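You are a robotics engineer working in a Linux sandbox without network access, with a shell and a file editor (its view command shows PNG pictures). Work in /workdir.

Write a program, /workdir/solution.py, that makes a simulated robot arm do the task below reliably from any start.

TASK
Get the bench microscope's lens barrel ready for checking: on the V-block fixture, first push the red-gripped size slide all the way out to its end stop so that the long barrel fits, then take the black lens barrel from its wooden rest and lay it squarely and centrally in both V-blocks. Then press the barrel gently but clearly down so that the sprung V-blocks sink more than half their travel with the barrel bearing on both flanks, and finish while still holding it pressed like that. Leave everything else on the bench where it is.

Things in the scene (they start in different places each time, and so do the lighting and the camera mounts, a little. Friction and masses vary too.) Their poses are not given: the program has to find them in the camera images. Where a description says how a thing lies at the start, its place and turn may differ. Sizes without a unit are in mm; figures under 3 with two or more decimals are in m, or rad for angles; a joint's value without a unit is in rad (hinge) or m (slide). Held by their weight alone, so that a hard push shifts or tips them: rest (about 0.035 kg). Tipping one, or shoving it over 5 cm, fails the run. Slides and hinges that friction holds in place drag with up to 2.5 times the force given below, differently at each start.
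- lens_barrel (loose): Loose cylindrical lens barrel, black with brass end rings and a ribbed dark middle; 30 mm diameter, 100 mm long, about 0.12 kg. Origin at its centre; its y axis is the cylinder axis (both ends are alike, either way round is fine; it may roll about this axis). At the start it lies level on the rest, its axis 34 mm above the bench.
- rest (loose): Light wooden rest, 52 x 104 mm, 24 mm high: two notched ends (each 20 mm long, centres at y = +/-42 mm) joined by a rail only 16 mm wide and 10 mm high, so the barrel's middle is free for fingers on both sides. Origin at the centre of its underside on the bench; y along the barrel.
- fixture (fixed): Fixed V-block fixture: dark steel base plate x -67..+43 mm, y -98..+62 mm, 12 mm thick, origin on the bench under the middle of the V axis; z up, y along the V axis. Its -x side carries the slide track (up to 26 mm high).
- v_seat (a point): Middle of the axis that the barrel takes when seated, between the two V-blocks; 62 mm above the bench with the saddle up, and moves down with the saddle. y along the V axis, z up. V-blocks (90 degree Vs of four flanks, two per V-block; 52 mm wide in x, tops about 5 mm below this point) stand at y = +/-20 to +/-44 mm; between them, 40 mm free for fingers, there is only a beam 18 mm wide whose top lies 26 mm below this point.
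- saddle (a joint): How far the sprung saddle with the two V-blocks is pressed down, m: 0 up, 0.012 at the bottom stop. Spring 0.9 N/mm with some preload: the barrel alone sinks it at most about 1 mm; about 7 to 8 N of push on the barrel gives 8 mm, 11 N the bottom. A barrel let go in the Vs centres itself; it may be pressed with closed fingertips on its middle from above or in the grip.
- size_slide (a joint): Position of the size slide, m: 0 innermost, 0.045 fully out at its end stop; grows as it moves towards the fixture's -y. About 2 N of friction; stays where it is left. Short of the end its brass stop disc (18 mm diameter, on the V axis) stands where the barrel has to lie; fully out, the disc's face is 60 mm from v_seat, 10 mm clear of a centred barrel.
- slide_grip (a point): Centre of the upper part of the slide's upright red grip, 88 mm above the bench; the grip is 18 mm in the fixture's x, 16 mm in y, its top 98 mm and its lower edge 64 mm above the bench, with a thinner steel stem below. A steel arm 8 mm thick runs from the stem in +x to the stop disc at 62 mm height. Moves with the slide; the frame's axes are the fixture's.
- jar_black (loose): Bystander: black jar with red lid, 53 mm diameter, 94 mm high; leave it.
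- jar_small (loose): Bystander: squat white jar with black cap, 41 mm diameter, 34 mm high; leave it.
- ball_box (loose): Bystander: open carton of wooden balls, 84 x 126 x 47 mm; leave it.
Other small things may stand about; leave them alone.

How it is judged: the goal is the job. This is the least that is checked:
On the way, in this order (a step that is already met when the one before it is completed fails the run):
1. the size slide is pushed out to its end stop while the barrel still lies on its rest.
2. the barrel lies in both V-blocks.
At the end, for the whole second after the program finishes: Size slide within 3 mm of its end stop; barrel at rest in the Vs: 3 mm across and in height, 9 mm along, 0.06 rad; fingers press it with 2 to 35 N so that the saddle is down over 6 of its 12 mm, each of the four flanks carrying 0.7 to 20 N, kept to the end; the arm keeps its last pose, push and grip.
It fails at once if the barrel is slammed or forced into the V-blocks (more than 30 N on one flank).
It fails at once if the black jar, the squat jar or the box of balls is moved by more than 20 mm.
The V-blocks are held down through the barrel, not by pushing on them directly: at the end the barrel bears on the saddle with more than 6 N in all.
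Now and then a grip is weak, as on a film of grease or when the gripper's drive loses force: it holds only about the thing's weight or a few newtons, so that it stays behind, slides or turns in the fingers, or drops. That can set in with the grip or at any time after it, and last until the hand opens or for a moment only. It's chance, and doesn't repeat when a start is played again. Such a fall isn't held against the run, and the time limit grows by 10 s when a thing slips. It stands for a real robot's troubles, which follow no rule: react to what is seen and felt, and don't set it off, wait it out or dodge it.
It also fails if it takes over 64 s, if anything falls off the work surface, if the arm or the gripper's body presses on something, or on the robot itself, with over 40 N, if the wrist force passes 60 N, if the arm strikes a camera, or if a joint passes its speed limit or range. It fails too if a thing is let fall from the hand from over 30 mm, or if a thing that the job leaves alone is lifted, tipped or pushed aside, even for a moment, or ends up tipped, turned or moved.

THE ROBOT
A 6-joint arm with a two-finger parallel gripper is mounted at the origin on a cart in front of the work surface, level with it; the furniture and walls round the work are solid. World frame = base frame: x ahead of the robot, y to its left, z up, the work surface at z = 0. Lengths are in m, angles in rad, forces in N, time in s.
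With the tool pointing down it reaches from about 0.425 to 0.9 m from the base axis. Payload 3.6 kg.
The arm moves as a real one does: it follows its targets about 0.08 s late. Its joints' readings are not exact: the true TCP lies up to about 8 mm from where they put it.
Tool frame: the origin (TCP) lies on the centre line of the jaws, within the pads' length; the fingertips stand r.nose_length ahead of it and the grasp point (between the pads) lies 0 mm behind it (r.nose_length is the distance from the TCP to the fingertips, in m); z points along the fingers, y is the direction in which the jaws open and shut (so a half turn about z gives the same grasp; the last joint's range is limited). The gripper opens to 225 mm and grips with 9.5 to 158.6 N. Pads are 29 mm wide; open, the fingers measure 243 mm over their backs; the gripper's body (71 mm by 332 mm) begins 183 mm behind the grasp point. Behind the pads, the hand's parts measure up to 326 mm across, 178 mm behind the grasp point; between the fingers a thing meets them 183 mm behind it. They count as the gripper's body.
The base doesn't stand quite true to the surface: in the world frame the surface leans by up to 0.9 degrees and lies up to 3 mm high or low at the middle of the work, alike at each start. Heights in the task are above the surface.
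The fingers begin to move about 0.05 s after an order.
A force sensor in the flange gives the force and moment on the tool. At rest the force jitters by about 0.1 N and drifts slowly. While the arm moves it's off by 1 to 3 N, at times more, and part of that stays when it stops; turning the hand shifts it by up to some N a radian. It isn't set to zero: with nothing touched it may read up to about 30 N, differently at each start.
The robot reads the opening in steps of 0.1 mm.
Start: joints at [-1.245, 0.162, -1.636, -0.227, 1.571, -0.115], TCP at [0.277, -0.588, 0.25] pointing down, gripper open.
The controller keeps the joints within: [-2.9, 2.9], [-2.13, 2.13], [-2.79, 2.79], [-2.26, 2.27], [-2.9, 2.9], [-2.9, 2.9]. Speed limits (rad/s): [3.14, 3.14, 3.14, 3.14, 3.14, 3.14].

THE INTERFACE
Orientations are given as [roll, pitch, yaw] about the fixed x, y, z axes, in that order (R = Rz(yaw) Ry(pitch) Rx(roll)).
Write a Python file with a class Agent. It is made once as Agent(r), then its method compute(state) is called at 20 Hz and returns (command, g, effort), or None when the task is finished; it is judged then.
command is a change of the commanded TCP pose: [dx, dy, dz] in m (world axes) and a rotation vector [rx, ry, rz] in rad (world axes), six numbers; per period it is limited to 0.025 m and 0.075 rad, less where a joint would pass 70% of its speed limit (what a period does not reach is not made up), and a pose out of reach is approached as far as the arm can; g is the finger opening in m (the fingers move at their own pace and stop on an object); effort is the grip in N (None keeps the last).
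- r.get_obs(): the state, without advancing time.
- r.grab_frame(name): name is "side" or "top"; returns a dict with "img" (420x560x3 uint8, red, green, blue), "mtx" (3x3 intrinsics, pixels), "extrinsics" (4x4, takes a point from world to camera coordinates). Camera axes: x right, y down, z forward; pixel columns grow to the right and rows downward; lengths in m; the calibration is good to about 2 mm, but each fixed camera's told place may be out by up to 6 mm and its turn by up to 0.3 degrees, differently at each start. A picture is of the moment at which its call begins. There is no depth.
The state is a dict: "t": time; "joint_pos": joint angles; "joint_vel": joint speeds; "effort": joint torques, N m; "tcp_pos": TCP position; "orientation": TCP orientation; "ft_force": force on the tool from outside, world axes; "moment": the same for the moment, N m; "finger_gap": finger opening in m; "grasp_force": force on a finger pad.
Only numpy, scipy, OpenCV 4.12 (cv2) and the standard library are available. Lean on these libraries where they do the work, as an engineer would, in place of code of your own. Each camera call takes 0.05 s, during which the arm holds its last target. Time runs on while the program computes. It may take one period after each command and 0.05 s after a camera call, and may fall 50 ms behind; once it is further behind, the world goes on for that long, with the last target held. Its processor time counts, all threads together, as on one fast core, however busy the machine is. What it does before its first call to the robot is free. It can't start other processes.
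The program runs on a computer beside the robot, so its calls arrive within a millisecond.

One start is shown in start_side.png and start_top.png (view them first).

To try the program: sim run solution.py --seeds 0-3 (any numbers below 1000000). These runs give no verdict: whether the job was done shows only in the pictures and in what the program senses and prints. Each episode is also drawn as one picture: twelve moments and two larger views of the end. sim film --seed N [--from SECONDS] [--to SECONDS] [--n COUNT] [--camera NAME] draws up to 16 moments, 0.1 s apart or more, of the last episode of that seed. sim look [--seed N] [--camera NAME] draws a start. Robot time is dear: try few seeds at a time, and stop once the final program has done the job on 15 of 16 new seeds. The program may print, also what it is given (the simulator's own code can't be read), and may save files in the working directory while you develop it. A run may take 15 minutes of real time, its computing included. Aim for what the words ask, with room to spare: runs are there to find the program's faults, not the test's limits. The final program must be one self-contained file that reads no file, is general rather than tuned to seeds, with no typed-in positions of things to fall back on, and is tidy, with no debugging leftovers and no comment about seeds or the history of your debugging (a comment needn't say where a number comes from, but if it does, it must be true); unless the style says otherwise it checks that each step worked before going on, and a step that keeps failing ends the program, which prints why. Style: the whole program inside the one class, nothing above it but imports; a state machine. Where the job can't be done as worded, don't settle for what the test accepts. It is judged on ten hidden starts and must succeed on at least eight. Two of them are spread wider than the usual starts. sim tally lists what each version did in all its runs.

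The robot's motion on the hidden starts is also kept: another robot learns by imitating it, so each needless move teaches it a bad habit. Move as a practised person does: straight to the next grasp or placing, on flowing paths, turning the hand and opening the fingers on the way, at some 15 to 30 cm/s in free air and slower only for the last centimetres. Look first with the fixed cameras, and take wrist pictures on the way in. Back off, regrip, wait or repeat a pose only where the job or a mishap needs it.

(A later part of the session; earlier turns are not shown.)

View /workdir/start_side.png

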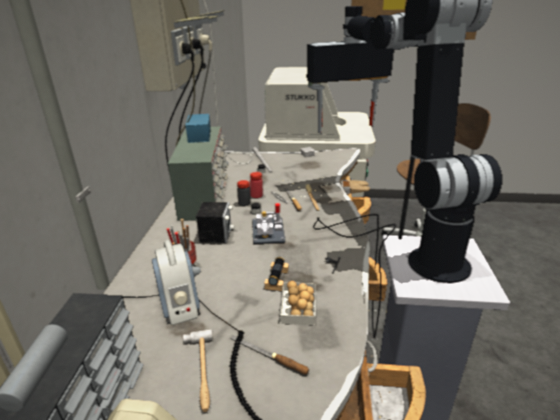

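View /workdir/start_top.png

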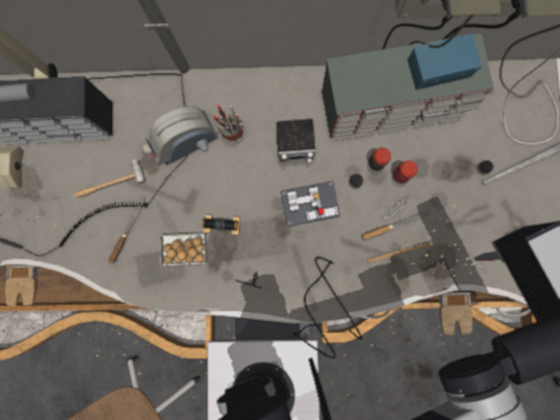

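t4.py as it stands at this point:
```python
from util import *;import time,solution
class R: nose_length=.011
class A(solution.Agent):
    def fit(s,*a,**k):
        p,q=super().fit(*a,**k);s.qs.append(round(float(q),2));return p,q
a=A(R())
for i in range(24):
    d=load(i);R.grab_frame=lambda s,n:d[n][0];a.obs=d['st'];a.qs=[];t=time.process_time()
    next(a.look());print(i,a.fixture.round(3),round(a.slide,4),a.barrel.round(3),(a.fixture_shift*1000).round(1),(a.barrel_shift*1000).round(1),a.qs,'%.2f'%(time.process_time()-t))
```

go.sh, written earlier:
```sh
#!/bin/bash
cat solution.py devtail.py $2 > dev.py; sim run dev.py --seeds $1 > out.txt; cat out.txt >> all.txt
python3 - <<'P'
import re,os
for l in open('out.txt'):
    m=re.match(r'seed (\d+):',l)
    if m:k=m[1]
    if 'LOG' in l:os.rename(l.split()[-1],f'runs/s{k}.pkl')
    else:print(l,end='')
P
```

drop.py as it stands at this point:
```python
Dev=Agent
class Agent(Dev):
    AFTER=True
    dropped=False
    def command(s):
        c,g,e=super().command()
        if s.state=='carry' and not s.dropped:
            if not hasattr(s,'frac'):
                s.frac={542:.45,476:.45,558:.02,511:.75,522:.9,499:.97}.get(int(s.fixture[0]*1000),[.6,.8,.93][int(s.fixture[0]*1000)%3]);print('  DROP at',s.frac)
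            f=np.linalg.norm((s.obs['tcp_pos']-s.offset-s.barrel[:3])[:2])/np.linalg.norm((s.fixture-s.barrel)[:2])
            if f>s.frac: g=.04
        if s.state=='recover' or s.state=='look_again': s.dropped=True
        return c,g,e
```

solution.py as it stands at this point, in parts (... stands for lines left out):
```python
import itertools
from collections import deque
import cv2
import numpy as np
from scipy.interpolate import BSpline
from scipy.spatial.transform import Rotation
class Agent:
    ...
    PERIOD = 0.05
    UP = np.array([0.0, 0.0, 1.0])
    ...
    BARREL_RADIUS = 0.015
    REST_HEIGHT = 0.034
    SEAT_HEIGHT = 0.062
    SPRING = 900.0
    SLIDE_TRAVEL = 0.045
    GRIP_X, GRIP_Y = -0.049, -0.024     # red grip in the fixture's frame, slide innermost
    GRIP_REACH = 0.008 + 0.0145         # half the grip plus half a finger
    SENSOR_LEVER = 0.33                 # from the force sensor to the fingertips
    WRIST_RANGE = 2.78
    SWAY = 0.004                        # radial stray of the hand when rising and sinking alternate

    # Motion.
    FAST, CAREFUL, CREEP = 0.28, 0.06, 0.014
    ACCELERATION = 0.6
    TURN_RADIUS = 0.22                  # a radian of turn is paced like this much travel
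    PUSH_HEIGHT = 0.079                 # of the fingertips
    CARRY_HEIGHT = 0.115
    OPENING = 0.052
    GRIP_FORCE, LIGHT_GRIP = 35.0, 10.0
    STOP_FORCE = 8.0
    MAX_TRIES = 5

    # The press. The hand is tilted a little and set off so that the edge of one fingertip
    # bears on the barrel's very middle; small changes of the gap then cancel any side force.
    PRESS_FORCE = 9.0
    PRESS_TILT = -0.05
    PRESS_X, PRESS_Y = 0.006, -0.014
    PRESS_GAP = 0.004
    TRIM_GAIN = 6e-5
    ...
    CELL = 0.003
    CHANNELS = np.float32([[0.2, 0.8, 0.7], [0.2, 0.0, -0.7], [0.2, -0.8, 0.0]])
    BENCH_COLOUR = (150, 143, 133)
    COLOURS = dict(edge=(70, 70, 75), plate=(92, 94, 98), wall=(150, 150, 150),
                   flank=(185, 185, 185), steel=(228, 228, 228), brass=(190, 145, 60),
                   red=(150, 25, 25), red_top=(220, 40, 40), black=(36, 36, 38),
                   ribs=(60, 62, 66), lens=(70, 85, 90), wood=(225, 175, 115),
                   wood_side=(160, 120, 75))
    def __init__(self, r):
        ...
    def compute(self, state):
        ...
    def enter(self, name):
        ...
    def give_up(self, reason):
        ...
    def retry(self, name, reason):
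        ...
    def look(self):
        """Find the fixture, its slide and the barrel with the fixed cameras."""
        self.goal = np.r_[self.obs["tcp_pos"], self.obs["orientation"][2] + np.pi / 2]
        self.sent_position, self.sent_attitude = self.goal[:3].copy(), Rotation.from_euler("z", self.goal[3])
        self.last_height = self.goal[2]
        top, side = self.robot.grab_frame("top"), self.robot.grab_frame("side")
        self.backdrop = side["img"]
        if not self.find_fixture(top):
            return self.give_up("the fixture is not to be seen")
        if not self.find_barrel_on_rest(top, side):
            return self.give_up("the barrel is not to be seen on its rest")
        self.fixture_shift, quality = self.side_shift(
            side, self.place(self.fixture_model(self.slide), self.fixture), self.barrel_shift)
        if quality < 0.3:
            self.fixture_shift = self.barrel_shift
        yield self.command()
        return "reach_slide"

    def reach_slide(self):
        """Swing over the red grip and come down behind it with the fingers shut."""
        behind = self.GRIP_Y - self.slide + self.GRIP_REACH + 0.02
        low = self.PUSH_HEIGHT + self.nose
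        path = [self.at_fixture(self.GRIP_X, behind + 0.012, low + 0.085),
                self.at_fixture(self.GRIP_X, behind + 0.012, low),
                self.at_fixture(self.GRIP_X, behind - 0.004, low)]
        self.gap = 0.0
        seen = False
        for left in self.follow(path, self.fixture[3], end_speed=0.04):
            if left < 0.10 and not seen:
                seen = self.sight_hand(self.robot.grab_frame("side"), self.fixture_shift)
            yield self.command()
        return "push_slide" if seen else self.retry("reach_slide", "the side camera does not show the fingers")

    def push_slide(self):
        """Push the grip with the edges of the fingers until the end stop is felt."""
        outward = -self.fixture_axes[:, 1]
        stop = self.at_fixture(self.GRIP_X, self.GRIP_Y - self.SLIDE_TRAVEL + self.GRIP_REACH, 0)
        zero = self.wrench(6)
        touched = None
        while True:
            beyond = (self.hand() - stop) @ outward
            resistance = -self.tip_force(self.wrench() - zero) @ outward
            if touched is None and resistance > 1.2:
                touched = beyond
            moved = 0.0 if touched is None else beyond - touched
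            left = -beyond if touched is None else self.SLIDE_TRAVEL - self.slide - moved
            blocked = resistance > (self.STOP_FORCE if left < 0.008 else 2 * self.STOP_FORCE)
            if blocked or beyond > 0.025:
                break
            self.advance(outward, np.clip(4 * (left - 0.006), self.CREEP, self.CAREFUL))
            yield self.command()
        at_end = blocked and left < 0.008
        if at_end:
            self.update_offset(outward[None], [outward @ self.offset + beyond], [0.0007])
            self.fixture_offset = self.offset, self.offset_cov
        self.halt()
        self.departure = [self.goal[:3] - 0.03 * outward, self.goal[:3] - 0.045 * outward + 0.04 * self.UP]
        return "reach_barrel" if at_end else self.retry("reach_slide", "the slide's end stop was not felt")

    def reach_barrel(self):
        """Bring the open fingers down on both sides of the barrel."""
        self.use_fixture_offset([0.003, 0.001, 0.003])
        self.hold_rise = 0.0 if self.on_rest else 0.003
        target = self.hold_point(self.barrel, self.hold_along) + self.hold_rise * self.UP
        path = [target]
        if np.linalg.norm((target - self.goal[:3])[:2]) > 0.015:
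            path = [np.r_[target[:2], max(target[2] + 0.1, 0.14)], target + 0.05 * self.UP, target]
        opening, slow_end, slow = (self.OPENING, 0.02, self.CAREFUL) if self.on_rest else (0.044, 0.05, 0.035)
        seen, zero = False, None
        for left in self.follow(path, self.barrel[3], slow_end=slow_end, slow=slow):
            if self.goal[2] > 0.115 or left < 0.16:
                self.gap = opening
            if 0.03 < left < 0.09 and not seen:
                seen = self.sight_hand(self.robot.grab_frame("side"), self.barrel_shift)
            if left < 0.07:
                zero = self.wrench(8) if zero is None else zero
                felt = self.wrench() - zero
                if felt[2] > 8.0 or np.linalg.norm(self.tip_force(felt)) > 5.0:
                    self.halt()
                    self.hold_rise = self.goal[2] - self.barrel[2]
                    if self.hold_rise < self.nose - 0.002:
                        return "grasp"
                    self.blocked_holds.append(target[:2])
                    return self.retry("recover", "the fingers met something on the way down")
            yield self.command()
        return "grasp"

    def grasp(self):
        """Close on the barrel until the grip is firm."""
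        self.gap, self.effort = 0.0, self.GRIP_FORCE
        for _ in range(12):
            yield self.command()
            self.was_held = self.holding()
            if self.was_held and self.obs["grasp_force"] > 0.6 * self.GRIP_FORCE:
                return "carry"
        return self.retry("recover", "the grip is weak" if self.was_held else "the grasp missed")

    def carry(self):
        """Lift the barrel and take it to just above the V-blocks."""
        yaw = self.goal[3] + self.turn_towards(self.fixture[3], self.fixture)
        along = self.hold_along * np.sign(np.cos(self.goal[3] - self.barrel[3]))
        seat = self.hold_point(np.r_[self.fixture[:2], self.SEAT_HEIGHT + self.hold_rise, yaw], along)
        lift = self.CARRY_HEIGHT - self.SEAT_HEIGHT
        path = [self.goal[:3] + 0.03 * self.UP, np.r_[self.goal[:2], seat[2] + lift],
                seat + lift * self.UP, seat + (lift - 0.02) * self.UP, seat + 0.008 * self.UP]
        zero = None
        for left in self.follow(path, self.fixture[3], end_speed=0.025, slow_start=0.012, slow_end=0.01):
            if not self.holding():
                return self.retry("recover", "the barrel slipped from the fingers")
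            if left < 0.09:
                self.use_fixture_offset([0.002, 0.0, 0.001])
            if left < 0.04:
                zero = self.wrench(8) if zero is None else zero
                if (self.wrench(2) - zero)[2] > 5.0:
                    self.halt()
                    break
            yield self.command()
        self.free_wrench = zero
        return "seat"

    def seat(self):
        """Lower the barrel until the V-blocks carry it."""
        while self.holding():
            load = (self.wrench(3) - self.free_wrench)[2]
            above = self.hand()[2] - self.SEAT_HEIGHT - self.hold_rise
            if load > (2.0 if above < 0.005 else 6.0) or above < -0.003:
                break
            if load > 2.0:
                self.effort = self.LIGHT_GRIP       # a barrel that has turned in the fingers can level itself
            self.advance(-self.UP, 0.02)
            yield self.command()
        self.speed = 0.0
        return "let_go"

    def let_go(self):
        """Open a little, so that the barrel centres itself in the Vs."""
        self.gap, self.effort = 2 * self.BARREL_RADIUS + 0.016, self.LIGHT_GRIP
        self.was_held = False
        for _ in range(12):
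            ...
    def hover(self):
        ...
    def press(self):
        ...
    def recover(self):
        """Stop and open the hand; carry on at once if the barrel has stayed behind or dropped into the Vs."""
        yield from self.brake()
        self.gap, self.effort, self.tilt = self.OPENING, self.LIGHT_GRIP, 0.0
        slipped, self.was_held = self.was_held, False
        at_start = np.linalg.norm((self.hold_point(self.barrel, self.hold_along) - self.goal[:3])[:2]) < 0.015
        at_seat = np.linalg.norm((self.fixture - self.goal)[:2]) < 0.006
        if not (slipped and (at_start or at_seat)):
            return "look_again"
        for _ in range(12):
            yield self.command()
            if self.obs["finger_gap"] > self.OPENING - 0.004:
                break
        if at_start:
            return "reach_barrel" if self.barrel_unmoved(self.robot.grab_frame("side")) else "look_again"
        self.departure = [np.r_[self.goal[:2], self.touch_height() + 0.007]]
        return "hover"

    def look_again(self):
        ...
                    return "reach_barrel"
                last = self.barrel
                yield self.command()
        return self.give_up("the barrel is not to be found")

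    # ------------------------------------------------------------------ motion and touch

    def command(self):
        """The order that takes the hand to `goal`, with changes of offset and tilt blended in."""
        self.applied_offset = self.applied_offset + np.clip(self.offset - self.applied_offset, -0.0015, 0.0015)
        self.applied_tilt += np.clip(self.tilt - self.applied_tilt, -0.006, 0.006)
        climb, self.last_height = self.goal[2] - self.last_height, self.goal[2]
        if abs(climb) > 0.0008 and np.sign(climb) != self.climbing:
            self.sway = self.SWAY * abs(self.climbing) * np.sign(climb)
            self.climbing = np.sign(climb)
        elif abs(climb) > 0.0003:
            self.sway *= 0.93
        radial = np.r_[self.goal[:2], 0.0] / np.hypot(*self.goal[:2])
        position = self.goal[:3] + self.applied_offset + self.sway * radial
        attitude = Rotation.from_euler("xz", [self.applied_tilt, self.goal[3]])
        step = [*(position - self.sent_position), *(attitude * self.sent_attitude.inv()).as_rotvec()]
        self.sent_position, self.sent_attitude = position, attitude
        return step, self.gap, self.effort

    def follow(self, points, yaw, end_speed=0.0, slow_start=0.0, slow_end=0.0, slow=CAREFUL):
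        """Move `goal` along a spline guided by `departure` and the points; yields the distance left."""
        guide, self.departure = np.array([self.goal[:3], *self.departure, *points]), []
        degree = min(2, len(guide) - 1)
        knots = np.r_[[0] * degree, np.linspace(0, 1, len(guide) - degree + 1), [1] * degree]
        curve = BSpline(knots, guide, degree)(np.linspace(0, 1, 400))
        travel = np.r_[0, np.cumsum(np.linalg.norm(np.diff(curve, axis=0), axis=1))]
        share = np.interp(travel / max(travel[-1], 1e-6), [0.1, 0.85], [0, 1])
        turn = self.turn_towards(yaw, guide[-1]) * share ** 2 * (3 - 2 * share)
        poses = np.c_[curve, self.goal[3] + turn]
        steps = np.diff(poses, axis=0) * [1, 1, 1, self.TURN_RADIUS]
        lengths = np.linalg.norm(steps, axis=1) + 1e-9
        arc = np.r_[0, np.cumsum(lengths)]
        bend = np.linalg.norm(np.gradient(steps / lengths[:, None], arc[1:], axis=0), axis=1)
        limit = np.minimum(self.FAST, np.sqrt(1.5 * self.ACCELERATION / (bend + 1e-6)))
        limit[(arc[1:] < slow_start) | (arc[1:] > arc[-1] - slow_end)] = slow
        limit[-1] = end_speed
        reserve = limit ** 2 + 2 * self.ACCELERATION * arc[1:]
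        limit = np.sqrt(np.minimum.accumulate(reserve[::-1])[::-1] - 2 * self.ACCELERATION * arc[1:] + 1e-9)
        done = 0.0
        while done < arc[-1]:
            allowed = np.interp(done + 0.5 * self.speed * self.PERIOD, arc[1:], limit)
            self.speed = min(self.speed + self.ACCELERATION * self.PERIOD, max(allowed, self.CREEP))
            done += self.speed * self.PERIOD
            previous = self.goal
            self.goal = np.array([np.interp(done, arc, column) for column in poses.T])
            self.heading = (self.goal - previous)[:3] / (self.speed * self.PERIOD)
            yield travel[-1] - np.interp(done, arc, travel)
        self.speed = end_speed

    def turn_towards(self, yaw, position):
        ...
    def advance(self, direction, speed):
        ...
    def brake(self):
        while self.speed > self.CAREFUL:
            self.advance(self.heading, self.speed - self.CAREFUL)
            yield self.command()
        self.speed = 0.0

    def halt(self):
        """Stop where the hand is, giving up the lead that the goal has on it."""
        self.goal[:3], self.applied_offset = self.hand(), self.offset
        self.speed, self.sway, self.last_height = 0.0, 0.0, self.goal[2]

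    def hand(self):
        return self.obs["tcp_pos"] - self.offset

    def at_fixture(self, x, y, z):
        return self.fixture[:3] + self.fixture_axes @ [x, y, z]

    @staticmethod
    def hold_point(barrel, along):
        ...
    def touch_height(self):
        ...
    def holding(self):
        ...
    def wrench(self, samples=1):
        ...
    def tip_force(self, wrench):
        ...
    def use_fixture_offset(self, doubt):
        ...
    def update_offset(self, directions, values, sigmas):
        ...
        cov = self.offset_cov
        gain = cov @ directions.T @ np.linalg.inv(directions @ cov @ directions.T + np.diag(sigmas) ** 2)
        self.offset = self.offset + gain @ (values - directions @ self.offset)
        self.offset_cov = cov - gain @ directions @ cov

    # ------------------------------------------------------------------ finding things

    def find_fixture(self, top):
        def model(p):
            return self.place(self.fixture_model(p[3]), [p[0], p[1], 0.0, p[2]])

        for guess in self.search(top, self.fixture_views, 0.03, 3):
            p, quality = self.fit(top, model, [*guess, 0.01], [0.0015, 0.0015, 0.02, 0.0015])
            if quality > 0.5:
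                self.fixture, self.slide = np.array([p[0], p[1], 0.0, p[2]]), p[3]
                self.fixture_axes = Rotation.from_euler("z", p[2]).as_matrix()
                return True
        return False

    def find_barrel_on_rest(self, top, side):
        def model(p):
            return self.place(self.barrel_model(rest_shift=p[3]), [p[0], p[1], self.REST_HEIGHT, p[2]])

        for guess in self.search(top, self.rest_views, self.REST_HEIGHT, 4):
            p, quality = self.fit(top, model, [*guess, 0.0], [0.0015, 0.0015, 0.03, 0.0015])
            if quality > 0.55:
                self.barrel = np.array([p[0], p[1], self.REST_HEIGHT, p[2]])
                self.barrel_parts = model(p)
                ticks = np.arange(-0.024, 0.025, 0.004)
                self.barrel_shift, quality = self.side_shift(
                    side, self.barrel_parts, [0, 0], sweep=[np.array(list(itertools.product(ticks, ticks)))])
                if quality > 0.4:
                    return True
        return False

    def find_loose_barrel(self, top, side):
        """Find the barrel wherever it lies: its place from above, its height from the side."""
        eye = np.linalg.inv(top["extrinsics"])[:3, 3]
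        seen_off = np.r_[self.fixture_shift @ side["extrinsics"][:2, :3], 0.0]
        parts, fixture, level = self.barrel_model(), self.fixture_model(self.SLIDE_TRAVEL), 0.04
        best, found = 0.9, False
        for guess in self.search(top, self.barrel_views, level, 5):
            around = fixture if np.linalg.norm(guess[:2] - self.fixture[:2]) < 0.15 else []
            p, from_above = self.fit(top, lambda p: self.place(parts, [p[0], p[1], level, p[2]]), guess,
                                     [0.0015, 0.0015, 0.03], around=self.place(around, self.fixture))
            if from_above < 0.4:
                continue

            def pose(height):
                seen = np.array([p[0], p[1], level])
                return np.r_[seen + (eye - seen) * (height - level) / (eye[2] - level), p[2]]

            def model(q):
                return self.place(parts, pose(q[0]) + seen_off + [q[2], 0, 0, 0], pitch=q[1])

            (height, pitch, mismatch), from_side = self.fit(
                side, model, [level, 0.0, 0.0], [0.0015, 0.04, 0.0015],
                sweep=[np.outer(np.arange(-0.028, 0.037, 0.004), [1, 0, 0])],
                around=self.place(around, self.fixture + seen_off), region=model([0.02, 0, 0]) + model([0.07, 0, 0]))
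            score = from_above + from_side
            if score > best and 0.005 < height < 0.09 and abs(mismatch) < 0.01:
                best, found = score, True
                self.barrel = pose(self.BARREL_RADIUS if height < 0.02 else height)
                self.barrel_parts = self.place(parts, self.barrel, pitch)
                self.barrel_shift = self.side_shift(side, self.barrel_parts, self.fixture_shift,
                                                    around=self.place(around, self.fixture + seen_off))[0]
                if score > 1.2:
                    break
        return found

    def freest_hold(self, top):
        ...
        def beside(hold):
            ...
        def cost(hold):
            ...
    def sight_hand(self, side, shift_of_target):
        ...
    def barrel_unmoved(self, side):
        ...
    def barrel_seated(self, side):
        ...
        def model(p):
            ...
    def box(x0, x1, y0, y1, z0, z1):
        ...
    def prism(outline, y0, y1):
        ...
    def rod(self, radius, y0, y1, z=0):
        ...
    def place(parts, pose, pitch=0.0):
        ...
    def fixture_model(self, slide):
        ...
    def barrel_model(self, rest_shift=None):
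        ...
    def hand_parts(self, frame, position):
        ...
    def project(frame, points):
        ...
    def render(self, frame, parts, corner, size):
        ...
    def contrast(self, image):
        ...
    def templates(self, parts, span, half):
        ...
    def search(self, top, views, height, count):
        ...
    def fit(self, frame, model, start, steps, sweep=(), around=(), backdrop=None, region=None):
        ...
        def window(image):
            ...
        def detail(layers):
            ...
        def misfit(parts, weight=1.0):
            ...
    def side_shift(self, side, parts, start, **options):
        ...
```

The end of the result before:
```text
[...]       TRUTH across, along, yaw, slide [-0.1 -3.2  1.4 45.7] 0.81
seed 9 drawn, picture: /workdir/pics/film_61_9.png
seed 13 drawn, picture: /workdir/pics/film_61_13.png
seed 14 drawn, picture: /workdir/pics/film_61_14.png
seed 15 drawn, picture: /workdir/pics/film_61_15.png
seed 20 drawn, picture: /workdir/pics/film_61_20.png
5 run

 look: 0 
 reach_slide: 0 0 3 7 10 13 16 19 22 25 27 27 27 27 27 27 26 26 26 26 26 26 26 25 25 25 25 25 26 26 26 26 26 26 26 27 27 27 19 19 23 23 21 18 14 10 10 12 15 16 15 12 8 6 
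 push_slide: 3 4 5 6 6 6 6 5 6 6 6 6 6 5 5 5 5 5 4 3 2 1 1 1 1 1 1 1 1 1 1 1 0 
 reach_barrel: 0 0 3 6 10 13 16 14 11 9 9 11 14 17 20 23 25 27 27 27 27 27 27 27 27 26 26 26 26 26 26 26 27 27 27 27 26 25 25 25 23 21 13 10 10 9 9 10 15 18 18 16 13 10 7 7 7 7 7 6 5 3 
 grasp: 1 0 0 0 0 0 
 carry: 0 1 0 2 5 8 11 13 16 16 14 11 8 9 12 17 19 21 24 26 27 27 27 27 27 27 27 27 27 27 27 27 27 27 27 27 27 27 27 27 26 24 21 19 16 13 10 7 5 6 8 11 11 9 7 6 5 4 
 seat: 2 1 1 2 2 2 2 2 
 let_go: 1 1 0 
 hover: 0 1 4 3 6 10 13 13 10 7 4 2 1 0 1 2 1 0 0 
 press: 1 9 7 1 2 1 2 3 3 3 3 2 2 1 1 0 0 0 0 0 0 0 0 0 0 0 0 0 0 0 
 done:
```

```bash
cd /workdir; python3 - <<'E'
s=open('/workdir/solution.py').read()
def rep(a,b):
    global s
    assert s.count(a)==1,(a,s.count(a))
    s=s.replace(a,b)
def between(a,b,new):
    global s
    i=s.index(a);j=s.index(b,i);s=s[:i]+new+s[j:]
between("        if not self.find_barrel_on_rest(","        yield self.command()",'''        if not self.find_barrel_on_rest(top):
            return self.give_up("the barrel is not to be seen on its rest")
        if not self.match_side_view(side):
            return self.give_up("the side camera shows neither the fixture nor the barrel")
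''')
between("    def find_fixture(","    def find_loose_barrel(",'''    def find_fixture(self, top):
        def model(p):
            return self.place(self.fixture_model(p[3]), [p[0], p[1], 0.0, p[2]])

        for guess in self.search(top, self.fixture_views, 0.03, 3):
            p, quality = self.fit(top, model, [*guess, 0.0], [0.0015, 0.0015, 0.02, 0.0015],
                                  sweep=[np.outer(np.arange(0, self.SLIDE_TRAVEL, 0.005), [0, 0, 0, 1])])
            if quality > 0.45:
                self.fixture, self.slide = np.array([p[0], p[1], 0.0, p[2]]), p[3]
                self.fixture_axes = Rotation.from_euler("z", p[2]).as_matrix()
                return True
        return False

    def find_barrel_on_rest(self, top):
        def model(p):
            return self.place(self.barrel_model(rest_shift=p[3]), [p[0], p[1], self.REST_HEIGHT, p[2]])

        p, quality = max((self.fit(top, model, [*guess, 0.0], [0.0015, 0.0015, 0.03, 0.0015])
                          for guess in self.search(top, self.rest_views, self.REST_HEIGHT, 2)),
                         key=lambda result: result[1])
        self.barrel, self.barrel_parts = np.array([p[0], p[1], self.REST_HEIGHT, p[2]]), model(p)
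        return quality > 0.45

    def match_side_view(self, side):
        """Measure where the side camera sees barrel and fixture; one stands in for the other if it is hidden."""
        ticks = np.arange(-0.024, 0.025, 0.004)
        grid = [np.array(list(itertools.product(ticks, ticks)))]
        fixture = self.place(self.fixture_model(self.slide), self.fixture)
        barrel_shift, barrel_quality = self.side_shift(side, self.barrel_parts, [0, 0], sweep=grid)
        fixture_shift, fixture_quality = self.side_shift(side, fixture, barrel_shift)
        if fixture_quality < 0.35:
            fixture_shift, fixture_quality = self.side_shift(side, fixture, [0, 0], sweep=grid)
        self.fixture_shift = fixture_shift if fixture_quality > 0.3 else barrel_shift
        agree = np.linalg.norm(barrel_shift - self.fixture_shift) < 0.008
        self.barrel_shift = barrel_shift if agree and barrel_quality > 0.4 else self.fixture_shift
        return fixture_quality > 0.3 or barrel_quality > 0.5

''')
between("    def command(self):","    def follow(",'''    def command(self):
        """The order that takes the hand to `goal`, with changes of offset and tilt blended in."""
        climb, self.last_height = self.goal[2] - self.last_height, self.goal[2]
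        if abs(climb) > 0.0006 and np.sign(climb) != self.climbing:
            self.sway = self.SWAY * abs(self.climbing) * np.sign(climb)
            self.climbing = np.sign(climb)
        elif abs(climb) > 0.0003:
            self.sway *= 0.93
        wanted = self.offset + self.sway * np.r_[self.goal[:2], 0.0] / np.hypot(*self.goal[:2])
        self.applied_offset = self.applied_offset + np.clip(wanted - self.applied_offset, -0.0018, 0.0018)
        self.applied_tilt += np.clip(self.tilt - self.applied_tilt, -0.006, 0.006)
        step = self.goal[:3] + self.applied_offset - self.sent_position
        step /= max(1.0, np.linalg.norm(step) / self.MAX_STEP)
        attitude = Rotation.from_euler("xz", [self.applied_tilt, self.goal[3]])
        turn = (attitude * self.sent_attitude.inv()).as_rotvec()
        self.sent_position, self.sent_attitude = self.sent_position + step, attitude
        return [*step, *turn], self.gap, self.effort

''')
rep("    ACCELERATION = 0.6\n","    ACCELERATION = 0.6\n    MAX_STEP = 0.02\n")
rep("self.departure = [self.goal[:3] - 0.03 * outward, self.goal[:3] - 0.045 * outward + 0.04 * self.UP]","self.departure = [self.goal[:3] - 0.04 * outward + 0.02 * self.UP]")
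between("        path = [target]\n","        seen, zero = False, None",'''        if self.on_rest:
            opening, straight, slow = self.OPENING, 0.02, self.CAREFUL
        else:
            opening, straight, slow = self.NARROW_OPENING, 0.045, self.CAREFUL / 2
        path = [target]
        if np.linalg.norm((target - self.goal[:3])[:2]) > 0.015:
            path = [np.r_[target[:2], max(target[2] + 0.1, 0.14)], target + straight * self.UP, target]
''')
rep("slow_end=slow_end, slow=slow)","slow_end=straight, slow=slow)")
rep("    OPENING = 0.052\n","    OPENING, NARROW_OPENING = 0.054, 0.044\n")
between("        lift = self.CARRY_HEIGHT","        zero = None\n        for left in self.follow(path, self.fixture[3], end_speed=0.025",'''        height = self.CARRY_HEIGHT + self.hold_rise
        path = [np.r_[self.goal[:2], height], np.r_[seat[:2], height], seat + 0.008 * self.UP]
''')
rep("CARRY_HEIGHT = 0.115","CARRY_HEIGHT = 0.12")
rep("            if left < 0.09:\n                self.use_fixture_offset([0.002, 0.0, 0.001])\n            if left < 0.04:","            if left < 0.12 and self.goal[2] > self.barrel[2] + 0.025:\n                self.use_fixture_offset([0.002, 0.0, 0.001])\n            if left < 0.05:")
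rep('''                break
            if load > 2.0:
                self.effort = self.LIGHT_GRIP       # a barrel that has turned in the fingers can level itself
            self.advance(-self.UP, 0.02)
            yield self.command()
        self.speed = 0.0
        return "let_go"
''','''                self.speed = 0.0
                return "let_go" if above < 0.015 else self.retry("recover", "the barrel does not go into the Vs")
            if load > 2.0:
                self.effort = self.LIGHT_GRIP       # lets a barrel that has turned in the fingers level itself
            self.advance(-self.UP, 0.02)
            yield self.command()
        return self.retry("recover", "the barrel slipped from the fingers")
''')
rep("        slipped, self.was_held = self.was_held, False\n","        slipped, self.was_held = self.was_held and not self.holding(), False\n")
rep('''            self.was_held = self.holding()
            if self.was_held and self.obs["grasp_force"] > 0.6 * self.GRIP_FORCE:
                return "carry"
        return self.retry("recover", "the grip is weak" if self.was_held else "the grasp missed")
''','''            if self.holding() and self.obs["grasp_force"] > 0.6 * self.GRIP_FORCE:
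                return "carry"
        return self.retry("regrip", "the grip is weak") if self.holding() else self.retry("look_again", "the grasp missed")
''')
open('/workdir/solution.py','w').write(s)
E
sed -n 1,330p solution.py
```

```text
import itertools
from collections import deque

import cv2
import numpy as np
from scipy.interpolate import BSpline
from scipy.spatial.transform import Rotation


class Agent:
    """Pushes the size slide out, lays the barrel in the V-blocks and presses it down.

    A state machine: each state is a generator that yields one command per period
    and returns the name of the next state.

    Motions are planned in the scene frame: x and y as the top camera sees them, z
    above the bench. The arm's readings differ from that frame by `offset`, which is
    estimated from side pictures of the fingers and from touching the slide's end stop.
    Solid models are in mm, everything else is in m, rad, N and s.
    """

    PERIOD = 0.05
    UP = np.array([0.0, 0.0, 1.0])

    # Sizes of the things and of the arm.
    BARREL_RADIUS = 0.015
    REST_HEIGHT = 0.034
    SEAT_HEIGHT = 0.062
    SPRING = 900.0
    SLIDE_TRAVEL = 0.045
    GRIP_X, GRIP_Y = -0.049, -0.024     # red grip in the fixture's frame, slide innermost
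    GRIP_REACH = 0.008 + 0.0145         # half the grip plus half a finger
    SENSOR_LEVER = 0.33                 # from the force sensor to the fingertips
    WRIST_RANGE = 2.78
    SWAY = 0.004                        # radial stray of the hand when rising and sinking alternate

    # Motion.
    FAST, CAREFUL, CREEP = 0.28, 0.06, 0.014
    ACCELERATION = 0.6
    MAX_STEP = 0.02
    TURN_RADIUS = 0.22                  # a radian of turn is paced like this much travel
    PUSH_HEIGHT = 0.079                 # of the fingertips
    CARRY_HEIGHT = 0.12
    OPENING, NARROW_OPENING = 0.054, 0.044
    GRIP_FORCE, LIGHT_GRIP = 35.0, 10.0
    STOP_FORCE = 8.0
    MAX_TRIES = 5

    # The press. The hand is tilted a little and set off so that the edge of one fingertip
    # bears on the barrel's very middle; small changes of the gap then cancel any side force.
    PRESS_FORCE = 9.0
    PRESS_TILT = -0.05
    PRESS_X, PRESS_Y = 0.006, -0.014
    PRESS_GAP = 0.004
    TRIM_GAIN = 6e-5

    # Vision.
    CELL = 0.003
    CHANNELS = np.float32([[0.2, 0.8, 0.7], [0.2, 0.0, -0.7], [0.2, -0.8, 0.0]])
    BENCH_COLOUR = (150, 143, 133)
    COLOURS = dict(edge=(70, 70, 75), plate=(92, 94, 98), wall=(150, 150, 150),
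                   flank=(185, 185, 185), steel=(228, 228, 228), brass=(190, 145, 60),
                   red=(150, 25, 25), red_top=(220, 40, 40), black=(36, 36, 38),
                   ribs=(60, 62, 66), lens=(70, 85, 90), wood=(225, 175, 115),
                   wood_side=(160, 120, 75))

    def __init__(self, r):
        cv2.setNumThreads(1)
        self.fixture_views = self.templates(self.fixture_model(0.01), 2 * np.pi, 40)
        self.rest_views = self.templates(self.barrel_model(rest_shift=0.0), np.pi, 26)
        self.barrel_views = self.templates(self.barrel_model(), np.pi, 24)
        self.robot = r
        self.nose = r.nose_length
        self.states = {state.__name__: state for state in (
            self.look, self.reach_slide, self.push_slide, self.reach_barrel, self.grasp, self.carry,
            self.seat, self.let_go, self.hover, self.press, self.recover, self.look_again)}
        self.tries = dict.fromkeys(self.states, 0)
        self.state, self.running = "look", self.look()
        self.history = deque(maxlen=8)
        self.offset, self.applied_offset = np.zeros(3), np.zeros(3)
        self.offset_cov = np.diag([0.008, 0.007, 0.004]) ** 2
        self.speed, self.climbing, self.sway = 0.0, 0.0, 0.0
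        self.tilt, self.applied_tilt = 0.0, 0.0
        self.gap, self.effort = 0.0, self.LIGHT_GRIP
        self.departure = []
        self.was_held, self.on_rest, self.seen_seated = False, True, False
        self.hold_along, self.blocked_holds = 0.0, []

    def compute(self, state):
        self.obs = state
        self.history.append(np.r_[state["ft_force"], state["moment"]])
        while self.state in self.states:
            try:
                return next(self.running)
            except StopIteration as finished:
                self.enter(finished.value)
        return None

    def enter(self, name):
        if name in self.states:
            self.tries[name] += 1
            if self.tries[name] > self.MAX_TRIES:
                name = self.give_up(f"step '{name}' keeps failing")
            else:
                self.running = self.states[name]()
        self.state = name

    def give_up(self, reason):
        print(f"{self.obs['t']:.1f} s: giving up: {reason}")
        return "failed"

    def retry(self, name, reason):
        print(f"{self.obs['t']:.1f} s: {reason}")
        return name

    # ------------------------------------------------------------------ states

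    def look(self):
        """Find the fixture, its slide and the barrel with the fixed cameras."""
        self.goal = np.r_[self.obs["tcp_pos"], self.obs["orientation"][2] + np.pi / 2]
        self.sent_position, self.sent_attitude = self.goal[:3].copy(), Rotation.from_euler("z", self.goal[3])
        self.last_height = self.goal[2]
        top, side = self.robot.grab_frame("top"), self.robot.grab_frame("side")
        self.backdrop = side["img"]
        if not self.find_fixture(top):
            return self.give_up("the fixture is not to be seen")
        if not self.find_barrel_on_rest(top):
            return self.give_up("the barrel is not to be seen on its rest")
        if not self.match_side_view(side):
            return self.give_up("the side camera shows neither the fixture nor the barrel")
        yield self.command()
        return "reach_slide"

    def reach_slide(self):
        """Swing over the red grip and come down behind it with the fingers shut."""
        behind = self.GRIP_Y - self.slide + self.GRIP_REACH + 0.02
        low = self.PUSH_HEIGHT + self.nose
        path = [self.at_fixture(self.GRIP_X, behind + 0.012, low + 0.085),
                self.at_fixture(self.GRIP_X, behind + 0.012, low),
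                self.at_fixture(self.GRIP_X, behind - 0.004, low)]
        self.gap = 0.0
        seen = False
        for left in self.follow(path, self.fixture[3], end_speed=0.04):
            if left < 0.10 and not seen:
                seen = self.sight_hand(self.robot.grab_frame("side"), self.fixture_shift)
            yield self.command()
        return "push_slide" if seen else self.retry("reach_slide", "the side camera does not show the fingers")

    def push_slide(self):
        """Push the grip with the edges of the fingers until the end stop is felt."""
        outward = -self.fixture_axes[:, 1]
        stop = self.at_fixture(self.GRIP_X, self.GRIP_Y - self.SLIDE_TRAVEL + self.GRIP_REACH, 0)
        zero = self.wrench(6)
        touched = None
        while True:
            beyond = (self.hand() - stop) @ outward
            resistance = -self.tip_force(self.wrench() - zero) @ outward
            if touched is None and resistance > 1.2:
                touched = beyond
            moved = 0.0 if touched is None else beyond - touched
            left = -beyond if touched is None else self.SLIDE_TRAVEL - self.slide - moved
            blocked = resistance > (self.STOP_FORCE if left < 0.008 else 2 * self.STOP_FORCE)
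            if blocked or beyond > 0.025:
                break
            self.advance(outward, np.clip(4 * (left - 0.006), self.CREEP, self.CAREFUL))
            yield self.command()
        at_end = blocked and left < 0.008
        if at_end:
            self.update_offset(outward[None], [outward @ self.offset + beyond], [0.0007])
            self.fixture_offset = self.offset, self.offset_cov
        self.halt()
        self.departure = [self.goal[:3] - 0.04 * outward + 0.02 * self.UP]
        return "reach_barrel" if at_end else self.retry("reach_slide", "the slide's end stop was not felt")

    def reach_barrel(self):
        """Bring the open fingers down on both sides of the barrel."""
        self.use_fixture_offset([0.003, 0.001, 0.003])
        self.hold_rise = 0.0 if self.on_rest else 0.003
        target = self.hold_point(self.barrel, self.hold_along) + self.hold_rise * self.UP
        if self.on_rest:
            opening, straight, slow = self.OPENING, 0.02, self.CAREFUL
        else:
            opening, straight, slow = self.NARROW_OPENING, 0.045, self.CAREFUL / 2
        path = [target]
        if np.linalg.norm((target - self.goal[:3])[:2]) > 0.015:
            path = [np.r_[target[:2], max(target[2] + 0.1, 0.14)], target + straight * self.UP, target]
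        seen, zero = False, None
        for left in self.follow(path, self.barrel[3], slow_end=straight, slow=slow):
            if self.goal[2] > 0.115 or left < 0.16:
                self.gap = opening
            if 0.03 < left < 0.09 and not seen:
                seen = self.sight_hand(self.robot.grab_frame("side"), self.barrel_shift)
            if left < 0.07:
                zero = self.wrench(8) if zero is None else zero
                felt = self.wrench() - zero
                if felt[2] > 8.0 or np.linalg.norm(self.tip_force(felt)) > 5.0:
                    self.halt()
                    self.hold_rise = self.goal[2] - self.barrel[2]
                    if self.hold_rise < self.nose - 0.002:
                        return "grasp"
                    self.blocked_holds.append(target[:2])
                    return self.retry("recover", "the fingers met something on the way down")
            yield self.command()
        return "grasp"

    def grasp(self):
        """Close on the barrel until the grip is firm."""
        self.gap, self.effort = 0.0, self.GRIP_FORCE
        for _ in range(12):
            yield self.command()
            if self.holding() and self.obs["grasp_force"] > 0.6 * self.GRIP_FORCE:
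                return "carry"
        return self.retry("regrip", "the grip is weak") if self.holding() else self.retry("look_again", "the grasp missed")

    def carry(self):
        """Lift the barrel and take it to just above the V-blocks."""
        yaw = self.goal[3] + self.turn_towards(self.fixture[3], self.fixture)
        along = self.hold_along * np.sign(np.cos(self.goal[3] - self.barrel[3]))
        seat = self.hold_point(np.r_[self.fixture[:2], self.SEAT_HEIGHT + self.hold_rise, yaw], along)
        height = self.CARRY_HEIGHT + self.hold_rise
        path = [np.r_[self.goal[:2], height], np.r_[seat[:2], height], seat + 0.008 * self.UP]
        zero = None
        for left in self.follow(path, self.fixture[3], end_speed=0.025, slow_start=0.012, slow_end=0.01):
            if not self.holding():
                return self.retry("recover", "the barrel slipped from the fingers")
            if left < 0.12 and self.goal[2] > self.barrel[2] + 0.025:
                self.use_fixture_offset([0.002, 0.0, 0.001])
            if left < 0.05:
                zero = self.wrench(8) if zero is None else zero
                if (self.wrench(2) - zero)[2] > 5.0:
                    self.halt()
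                    break
            yield self.command()
        self.free_wrench = zero
        return "seat"

    def seat(self):
        """Lower the barrel until the V-blocks carry it."""
        while self.holding():
            load = (self.wrench(3) - self.free_wrench)[2]
            above = self.hand()[2] - self.SEAT_HEIGHT - self.hold_rise
            if load > (2.0 if above < 0.005 else 6.0) or above < -0.003:
                self.speed = 0.0
                return "let_go" if above < 0.015 else self.retry("recover", "the barrel does not go into the Vs")
            if load > 2.0:
                self.effort = self.LIGHT_GRIP       # lets a barrel that has turned in the fingers level itself
            self.advance(-self.UP, 0.02)
            yield self.command()
        return self.retry("recover", "the barrel slipped from the fingers")

    def let_go(self):
        """Open a little, so that the barrel centres itself in the Vs."""
        self.gap, self.effort = 2 * self.BARREL_RADIUS + 0.016, self.LIGHT_GRIP
        self.was_held = False
        for _ in range(12):
            yield self.command()
            if self.obs["finger_gap"] > 2 * self.BARREL_RADIUS + 0.006:
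                self.departure = [np.r_[self.goal[:2], self.touch_height() + 0.007]]
                return "hover"
        return self.give_up("the fingers do not open")

    def hover(self):
        """Bring the fingertips together just above the barrel, and check how it lies."""
        self.use_fixture_offset([0.003, 0.0, 0.001])
        yaw = self.goal[3] + self.turn_towards(self.fixture[3], self.fixture)
        self.tilt = self.PRESS_TILT * np.sign(np.cos(yaw - self.fixture[3]))
        target = self.at_fixture(self.PRESS_X, self.PRESS_Y, self.touch_height() + 0.009)
        for _ in self.follow([target], self.fixture[3], slow_start=0.008):
            yield self.command()
        self.gap = self.PRESS_GAP
        yield self.command()
        if not (self.barrel_seated(self.robot.grab_frame("side")) or self.seen_seated):
            return self.retry("recover", "the barrel does not seem to lie centrally in the V-blocks")
        for _ in range(20):
            yield self.command()
            if self.obs["finger_gap"] < self.PRESS_GAP + 0.005:
                return "press"
        return self.retry("recover", "the fingers did not shut above the barrel")

    def press(self):
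        """Press straight down on the barrel's middle until the push is right and steady."""
        across = self.fixture_axes[:, 0]
        zero = self.wrench(4)
        contact, steady = None, 0
        for _ in range(80):
            push, height = (self.wrench(3) - zero)[2], self.hand()[2]
            side_force = self.tip_force(self.wrench() - zero) @ across
            if contact is None and push > 3.0:
                contact = height + push / self.SPRING
            if height < self.touch_height() - 0.018 or push > 2 * self.PRESS_FORCE:
                break
            if contact is not None:
                self.gap = np.clip(self.gap - self.TRIM_GAIN * side_force, 0.001, 0.01)
            missing = self.PRESS_FORCE - push
            if missing > 0.8:
                self.advance(-self.UP, min(3.0 * missing / self.SPRING, 0.025))
            steady = steady + 1 if missing < 1.2 and abs(side_force) < 0.5 else 0
            if steady >= 8:
                if contact - height > 0.0065 and abs(contact - self.touch_height()) < 0.008:
                    return "done"
                break
            yield self.command()
        self.halt()
        return self.retry("recover", "the saddle did not sink evenly under the press")

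    def recover(self):
        """Stop and open the hand; carry on at once if the barrel has stayed behind or dropped into the Vs."""
        yield from self.brake()
        self.gap, self.effort, self.tilt = self.OPENING, self.LIGHT_GRIP, 0.0
        slipped, self.was_held = self.was_held and not self.holding(), False
        at_start = np.linalg.norm((self.hold_point(self.barrel, self.hold_along) - self.goal[:3])[:2]) < 0.015
        at_seat = np.linalg.norm((self.fixture - self.goal)[:2]) < 0.006
        if not (slipped and (at_start or at_seat)):
            return "look_again"
        for _ in range(12):
            yield self.command()
            if self.obs["finger_gap"] > self.OPENING - 0.004:
                break
        if at_start:
            return "reach_barrel" if self.barrel_unmoved(self.robot.grab_frame("side")) else "look_again"
        self.departure = [np.r_[self.goal[:2], self.touch_height() + 0.007]]
        return "hover"

    def look_again(self):
        """Clear the top camera's view and find the barrel once it lies still."""
        self.on_rest = False
        for swing in (-0.45, -0.35):
            raised = np.r_[self.goal[:2], 0.17]
            aside = Rotation.from_euler("z", swing).apply(raised)
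            for _ in self.follow([self.goal[:3] + 0.04 * self.UP, raised, aside], self.goal[3], slow_start=0.01):
```

```bash
cd /workdir; python3 - <<'E'
s=open('/workdir/solution.py').read()
def rep(a,b):
    global s
    assert s.count(a)==1,(a,s.count(a))
    s=s.replace(a,b)
def between(a,b,new):
    global s
    i=s.index(a);j=s.index(b,i);s=s[:i]+new+s[j:]
rep("self.press, self.recover, self.look_again)}","self.press, self.regrip, self.slipped, self.look_again)}")
rep("self.was_held, self.on_rest, self.seen_seated = False, True, False","self.on_rest, self.seen_seated = True, False")
rep("""            self.fixture_offset = self.offset, self.offset_cov
""","""            self.fixture_offset = self.offset, self.offset_cov
        elif blocked:
            self.slide += moved
""")
between("        path = [target]\n","        seen, zero = False, None",'''        nearby = np.linalg.norm((target - self.goal[:3])[:2]) < 0.08
        height = max(self.goal[2], target[2] + 0.05) if nearby else max(target[2] + 0.1, 0.14)
        path = [np.r_[target[:2], height], target + straight * self.UP, target]
''')
rep('self.retry("recover", "the fingers met','self.retry("look_again", "the fingers met')
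between("    def grasp(self):","    def carry(",'''    def grasp(self):
        """Close on the barrel until the grip is firm."""
        self.gap, self.effort = 0.0, self.GRIP_FORCE
        pinched = 0
        for _ in range(12):
            yield self.command()
            pinched += self.holding()
            if self.holding() and self.obs["grasp_force"] > 0.6 * self.GRIP_FORCE:
                return "carry"
            if pinched > 4:
                return self.retry("regrip", "the grip is weak")
        return self.retry("look_again", "the grasp missed")

''')
s=s.replace('self.retry("recover", "the barrel slipped','self.retry("slipped", "the barrel slipped').replace('self.retry("recover",','self.retry("look_again",')
rep('''                return "let_go" if above < 0.015 else self.retry("look_again", "the barrel does not go into the Vs")
''','''                if above < 0.015:
                    return "let_go"
                return self.retry("look_again", "the barrel does not go into the Vs")
''')
between("    def let_go(","    def hover(",'''    def let_go(self):
        """Open a little, so that the barrel centres itself in the Vs."""
        if not (yield from self.open_fingers()):
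            return self.give_up("the fingers do not open")
        self.departure = [np.r_[self.goal[:2], self.touch_height() + 0.007]]
        return "hover"

''')
between("    def recover(","        for swing in",'''    def regrip(self):
        """Let go of a weak grip where the barrel lies, to take it afresh."""
        return "grasp" if (yield from self.open_fingers()) else self.give_up("the fingers do not open")

    def slipped(self):
        """Stop; carry on from here if the barrel has stayed behind or has dropped into the Vs."""
        yield from self.brake()
        if np.linalg.norm((self.fixture - self.goal)[:2]) < 0.006:
            return "let_go"
        if np.linalg.norm((self.barrel - self.goal)[:2]) < 0.07:
            yield from self.open_fingers()
            if self.barrel_unmoved(self.robot.grab_frame("side")):
                return "reach_barrel"
        return "look_again"

    def look_again(self):
        """Clear the top camera's view and find the barrel once it lies still."""
        self.gap, self.effort = max(self.gap, self.NARROW_OPENING), self.LIGHT_GRIP
        self.tilt, self.on_rest = 0.0, False
''')
rep('''    def hand(self):
''','''    def open_fingers(self):
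        self.gap, self.effort = self.NARROW_OPENING, self.LIGHT_GRIP
        for _ in range(15):
            yield self.command()
            if self.obs["finger_gap"] > 2 * self.BARREL_RADIUS + 0.006:
                return True
        return False

    def hand(self):
''')
rep("OPENING, NARROW_OPENING = 0.054, 0.044","OPENING, NARROW_OPENING = 0.054, 0.045")
open('/workdir/solution.py','w').write(s)
t=open('/workdir/drop.py').read().replace("s.state=='recover' or s.state=='look_again'","s.state in ('slipped','look_again','let_go')")
open('/workdir/drop.py','w').write(t)
E
awk 'length>120' solution.py; OMP_NUM_THREADS=1 python3 t4.py | cut -c1-190
cat > misc.py <<'E'
Dev=Agent
class Agent(Dev):
    WRIST_RANGE=2.2
    dropped=False
    def command(s):
        c,g,e=super().command()
        if s.state=='carry' and not s.dropped: g=.0335
        if s.state=='slipped': s.dropped=True
        return c,g,e
    def holding(s):
        return super().holding() and not (s.state=='carry' and not s.dropped and s.hand()[2]>.053)
E
./go.sh 3,16 misc.py
```

```text
0 [ 0.459 -0.105  0.     0.31 ] 0.0073 [0.432 0.173 0.034 0.323] [-2.7 -6.8] [-3.  -6.2] [0.78, 0.81, 0.34, 0.69, 0.55] 1.02
1 [ 0.573 -0.158  0.    -0.342] 0.0183 [ 0.498  0.202  0.034 -0.151] [4.4 7. ] [6.2 7.9] [0.86, 0.83, 0.36, 0.8, 0.58] 1.03
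2 [ 0.525 -0.032  0.    -0.287] 0.0098 [ 0.481  0.306  0.034 -0.267] [-3.7  5.9] [-1.2  6.5] [0.76, 0.77, 0.38, 0.76, 0.52] 1.00
3 [ 0.458 -0.081  0.     0.056] 0.0087 [ 0.51   0.117  0.034 -0.862] [ 0.7 -2.7] [-1.1 -0.6] [0.81, 0.82, 0.39, 0.72, 0.62] 0.94
4 [ 0.565 -0.126  0.    -0.152] 0.0094 [ 0.462  0.214  0.034 -0.732] [-2.4 -0.8] [-0.   0.5] [0.86, 0.82, 0.36, 0.66, 0.47] 1.05
5 [ 0.555 -0.103  0.    -0.294] 0.0097 [ 0.437  0.196  0.034 -0.061] [-7.6  0.9] [-5.3  1. ] [0.87, 0.83, 0.34, 0.78, 0.55] 1.00
6 [ 0.456 -0.144  0.    -0.087] 0.001 [0.501 0.256 0.034 0.252] [1.5 1.2] [-1.7  3.8] [0.83, 0.86, 0.44, 0.79, 0.61] 1.00
7 [ 0.621  0.012  0.    -0.188] 0.0067 [0.506 0.246 0.034 0.449] [-0.3  0.1] [-1.2  2.2] [0.89, 0.86, 0.33, 0.68, 0.51] 1.00
8 [ 0.543 -0.028  0.     0.201] 0.0055 [ 0.644  0.084  0.034 -0.4  ] [ 2.2 -8.3] [ 1.8 -5.4] [0.89, 0.86, 0.37, 0.73, 0.63] 0.85
9 [ 0.512 -0.058  0.     0.195] 0.0016 [0.588 0.231 0.034 0.739] [2.6 8.2] [ 4.7 10.6] [0.83, 0.85, 0.38, 0.71, 0.55] 0.89
10 [ 0.476 -0.037  0.    -0.248] 0.0126 [0.592 0.106 0.034 0.602] [-1.2  3.8] [-1.2  5.7] [0.86, 0.87, 0.22, 0.78, 0.62] 0.78
11 [ 0.523 -0.169  0.    -0.324] 0.0138 [ 0.476  0.214  0.034 -0.51 ] [-18.7  -4.6] [-16.8  -3. ] [0.81, 0.84, 0.37, 0.73, 0.48] 0.93
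12 [ 0.559  0.055  0.    -0.229] 0.004 [ 0.53   0.252  0.034 -0.334] [-1.1 -2.8] [ 0.2 -0.7] [0.88, 0.84, 0.42, 0.68, 0.52] 0.97
13 [ 0.5   -0.121  0.    -0.17 ] 0.0019 [ 0.466  0.143  0.034 -0.7  ] [ 7.4 -3.2] [ 7.8 -2.7] [0.84, 0.88, 0.38, 0.75, 0.58] 0.90
14 [ 0.491 -0.023  0.     0.257] 0.0138 [0.596 0.232 0.034 0.486] [-6.8 -4.5] [-6.1 -2.8] [0.86, 0.81, 0.37, 0.76, 0.56] 0.99
15 [ 0.608  0.001  0.    -0.315] 0.0123 [ 0.522  0.262  0.034 -0.117] [2.8 1.1] [2.6 2.2] [0.88, 0.85, 0.37, 0.76, 0.55] 0.97
16 [ 0.558 -0.006  0.    -0.289] 0.02 [ 0.588  0.22   0.034 -0.187] [ 1.2 -0.1] [1.2 2.7] [0.86, 0.86, 0.27, 0.74, 0.54] 0.98
17 [ 0.541 -0.123  0.    -0.092] 0.0029 [0.573 0.244 0.034 0.092] [-2.7 -8.6] [-1.6 -6. ] [0.82, 0.87, 0.39, 0.75, 0.58] 0.91
18 [ 0.454 -0.143  0.    -0.108] 0.0032 [0.625 0.085 0.034 0.285] [-5.9 -2.3] [-7.2  0.4] [0.83, 0.82, 0.39, 0.82, 0.56] 0.83
19 [ 0.517 -0.016  0.    -0.303] 0.0096 [0.48  0.276 0.034 0.192] [-3.3 -3.7] [-3.5 -2.4] [0.87, 0.88, 0.23, 0.8, 0.55] 0.86
20 [ 0.51  -0.165  0.     0.018] 0.0057 [0.489 0.163 0.034 0.586] [-8.1 -2.8] [-8.1 -0.6] [0.73, 0.78, 0.2, 0.68, 0.5] 0.88
21 [ 0.594 -0.102  0.    -0.286] 0.0212 [ 0.469  0.225  0.034 -0.146] [12.3  0.2] [12.2 -1. ] [0.82, 0.87, 0.3, 0.66, 0.53] 0.97
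22 [ 0.563 -0.161  0.     0.104] 0.0108 [0.428 0.119 0.034 0.197] [0.3 0.7] [1.1 0.5] [0.87, 0.83, 0.38, 0.78, 0.62] 0.88
23 [ 0.611 -0.01   0.    -0.276] 0.0023 [ 0.57   0.238  0.034 -0.077] [-1.6  2.9] [1.5 3.5] [0.82, 0.83, 0.25, 0.73, 0.5] 0.93
seed 3: ran (21.08 s, 1.13 s of it while the program computed)
  peaks (forces smoothed over 0.04 s; joint_speed as a share of its limit): {'wrist_N': 27.28, 'joint_speed': 0.44}
  printed:
      1.04 look -> reach_slide hand [ 277.2 -587.6  249.1] off [0. 0. 0.]
         fit reach_slide [  0.6 -12.7] 0.86 0.024s
      3.89 reach_slide -> push_slide hand [410.4 -75.4  93.9] off [-1.7  9.3 -5. ]
      5.24 push_slide -> reach_barrel hand [ 411.8 -130.4   90.4] off [-1.7  9.2 -5.1]
         fit reach_barrel [ -1.7 -13.3] 0.90 0.027s
      8.49 reach_barrel -> grasp hand [510.  116.4  36.4] off [-2.3  9.4 -8.1]
      8.79 grasp -> carry hand [509.4 116.6  34.8] off [-2.3  9.4 -8.1]
    9.2 s: the barrel slipped from the fingers
      9.19 carry -> slipped hand [508.2 116.4  55.6] off [-2.3  9.4 -8.1]
         fit slipped [-1.2 -1.6] 0.55 0.024s
      9.59 slipped -> reach_barrel hand [506.4 104.7  87. ] off [-2.3  9.4 -8.1]
         fit reach_barrel [ -3.  -14.7] 0.89 0.036s
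      10.59 reach_barrel -> grasp hand [508.9 116.1  35.7] off [-3.5  9.4 -9.3]
      10.89 grasp -> carry hand [508.6 116.4  34.8] off [-3.5  9.4 -9.3]
      12.89 carry -> seat hand [458.  -79.9  73.2] off [-1.7  9.2 -5.1]
      13.54 seat -> let_go hand [457.4 -81.5  58.9] off [-1.7  9.2 -5.1]
      13.69 let_go -> hover hand [457.5 -81.6  57.5] off [-1.7  9.2 -5.1]
         fit hover [ -1.3 -11.5] 0.63 0.044s
         fit hover [-0.1  1.1] 0.54 0.040s
      14.69 hover -> press hand [467.9 -95.5  98.2] off [-3.6  9.2 -4.7]
      16.24 press -> done hand [464.3 -95.4  81.9] off [-3.6  9.2 -4.7]
      HOLD side -0.05..-0.05 axial 2.83..2.83 push 8.8 pad 8.3..8.3 gap 5.6
      TRUTH across, along, yaw, slide [-0.  -0.4 -0.9 45.1] 0.81
seed 16: ran (20.13 s, 1.13 s of it while the program computed)
  peaks (forces smoothed over 0.04 s; joint_speed as a share of its limit): {'wrist_N': 23.79, 'joint_speed': 0.3}
  printed:
      1.05 look -> reach_slide hand [ 277.2 -587.6  249. ] off [0. 0. 0.]
         fit reach_slide [ -3.1 -11.7] 0.93 0.020s
      3.80 reach_slide -> push_slide hand [ 408.5 -123.6   93.9] off [ 1.8  9.  -4.7]
      5.25 push_slide -> reach_barrel hand [ 398.5 -183.4   88.9] off [ 1.8  8.8 -4.8]
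         fit reach_barrel [ -4.6 -11.3] 0.88 0.032s
      7.75 reach_barrel -> grasp hand [625.1  85.   35.5] off [ 1.7  9.  -7.6]
      8.05 grasp -> carry hand [624.9  85.1  34.7] off [ 1.7  9.  -7.6]
    8.4 s: the barrel slipped from the fingers
      8.45 carry -> slipped hand [623.   84.9  55.2] off [ 1.7  9.  -7.6]
         fit slipped [-8.9  0.4] 0.75 0.020s
      8.85 slipped -> reach_barrel hand [613.6  70.4  89.1] off [ 1.7  9.  -7.6]
         fit reach_barrel [ -4.9 -11.2] 0.62 0.034s
      9.90 reach_barrel -> grasp hand [624.4  84.6  35.3] off [ 1.4  9.  -7.5]
      10.20 grasp -> carry hand [624.4  84.8  34.7] off [ 1.4  9.  -7.5]
      12.15 carry -> seat hand [ 454.6 -141.8   74.1] off [ 1.8  8.8 -4.8]
      12.60 seat -> let_go hand [ 453.3 -142.6   63.1] off [ 1.8  8.8 -4.8]
      12.75 let_go -> hover hand [ 453.4 -142.7   61.6] off [ 1.8  8.8 -4.8]
         fit hover [ -4.8 -12.4] 0.68 0.027s
         fit hover [0.4 2.7] 0.53 0.040s
      13.75 hover -> press hand [ 461.2 -158.    98.1] off [ 0.6  8.8 -5.7]
      15.30 press -> done hand [ 458.3 -157.5   81.9] off [ 0.6  8.8 -5.7]
      HOLD side -0.01..-0.01 axial 3.67..3.67 push 9.4 pad 9.4..9.4 gap 5.6
      TRUTH across, along, yaw, slide [ 0.1  0.3  1.  45.5] 0.83
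seed 3 drawn, picture: /workdir/pics/film_63_3.png
seed 16 drawn, picture: /workdir/pics/film_63_16.png
2 run
```

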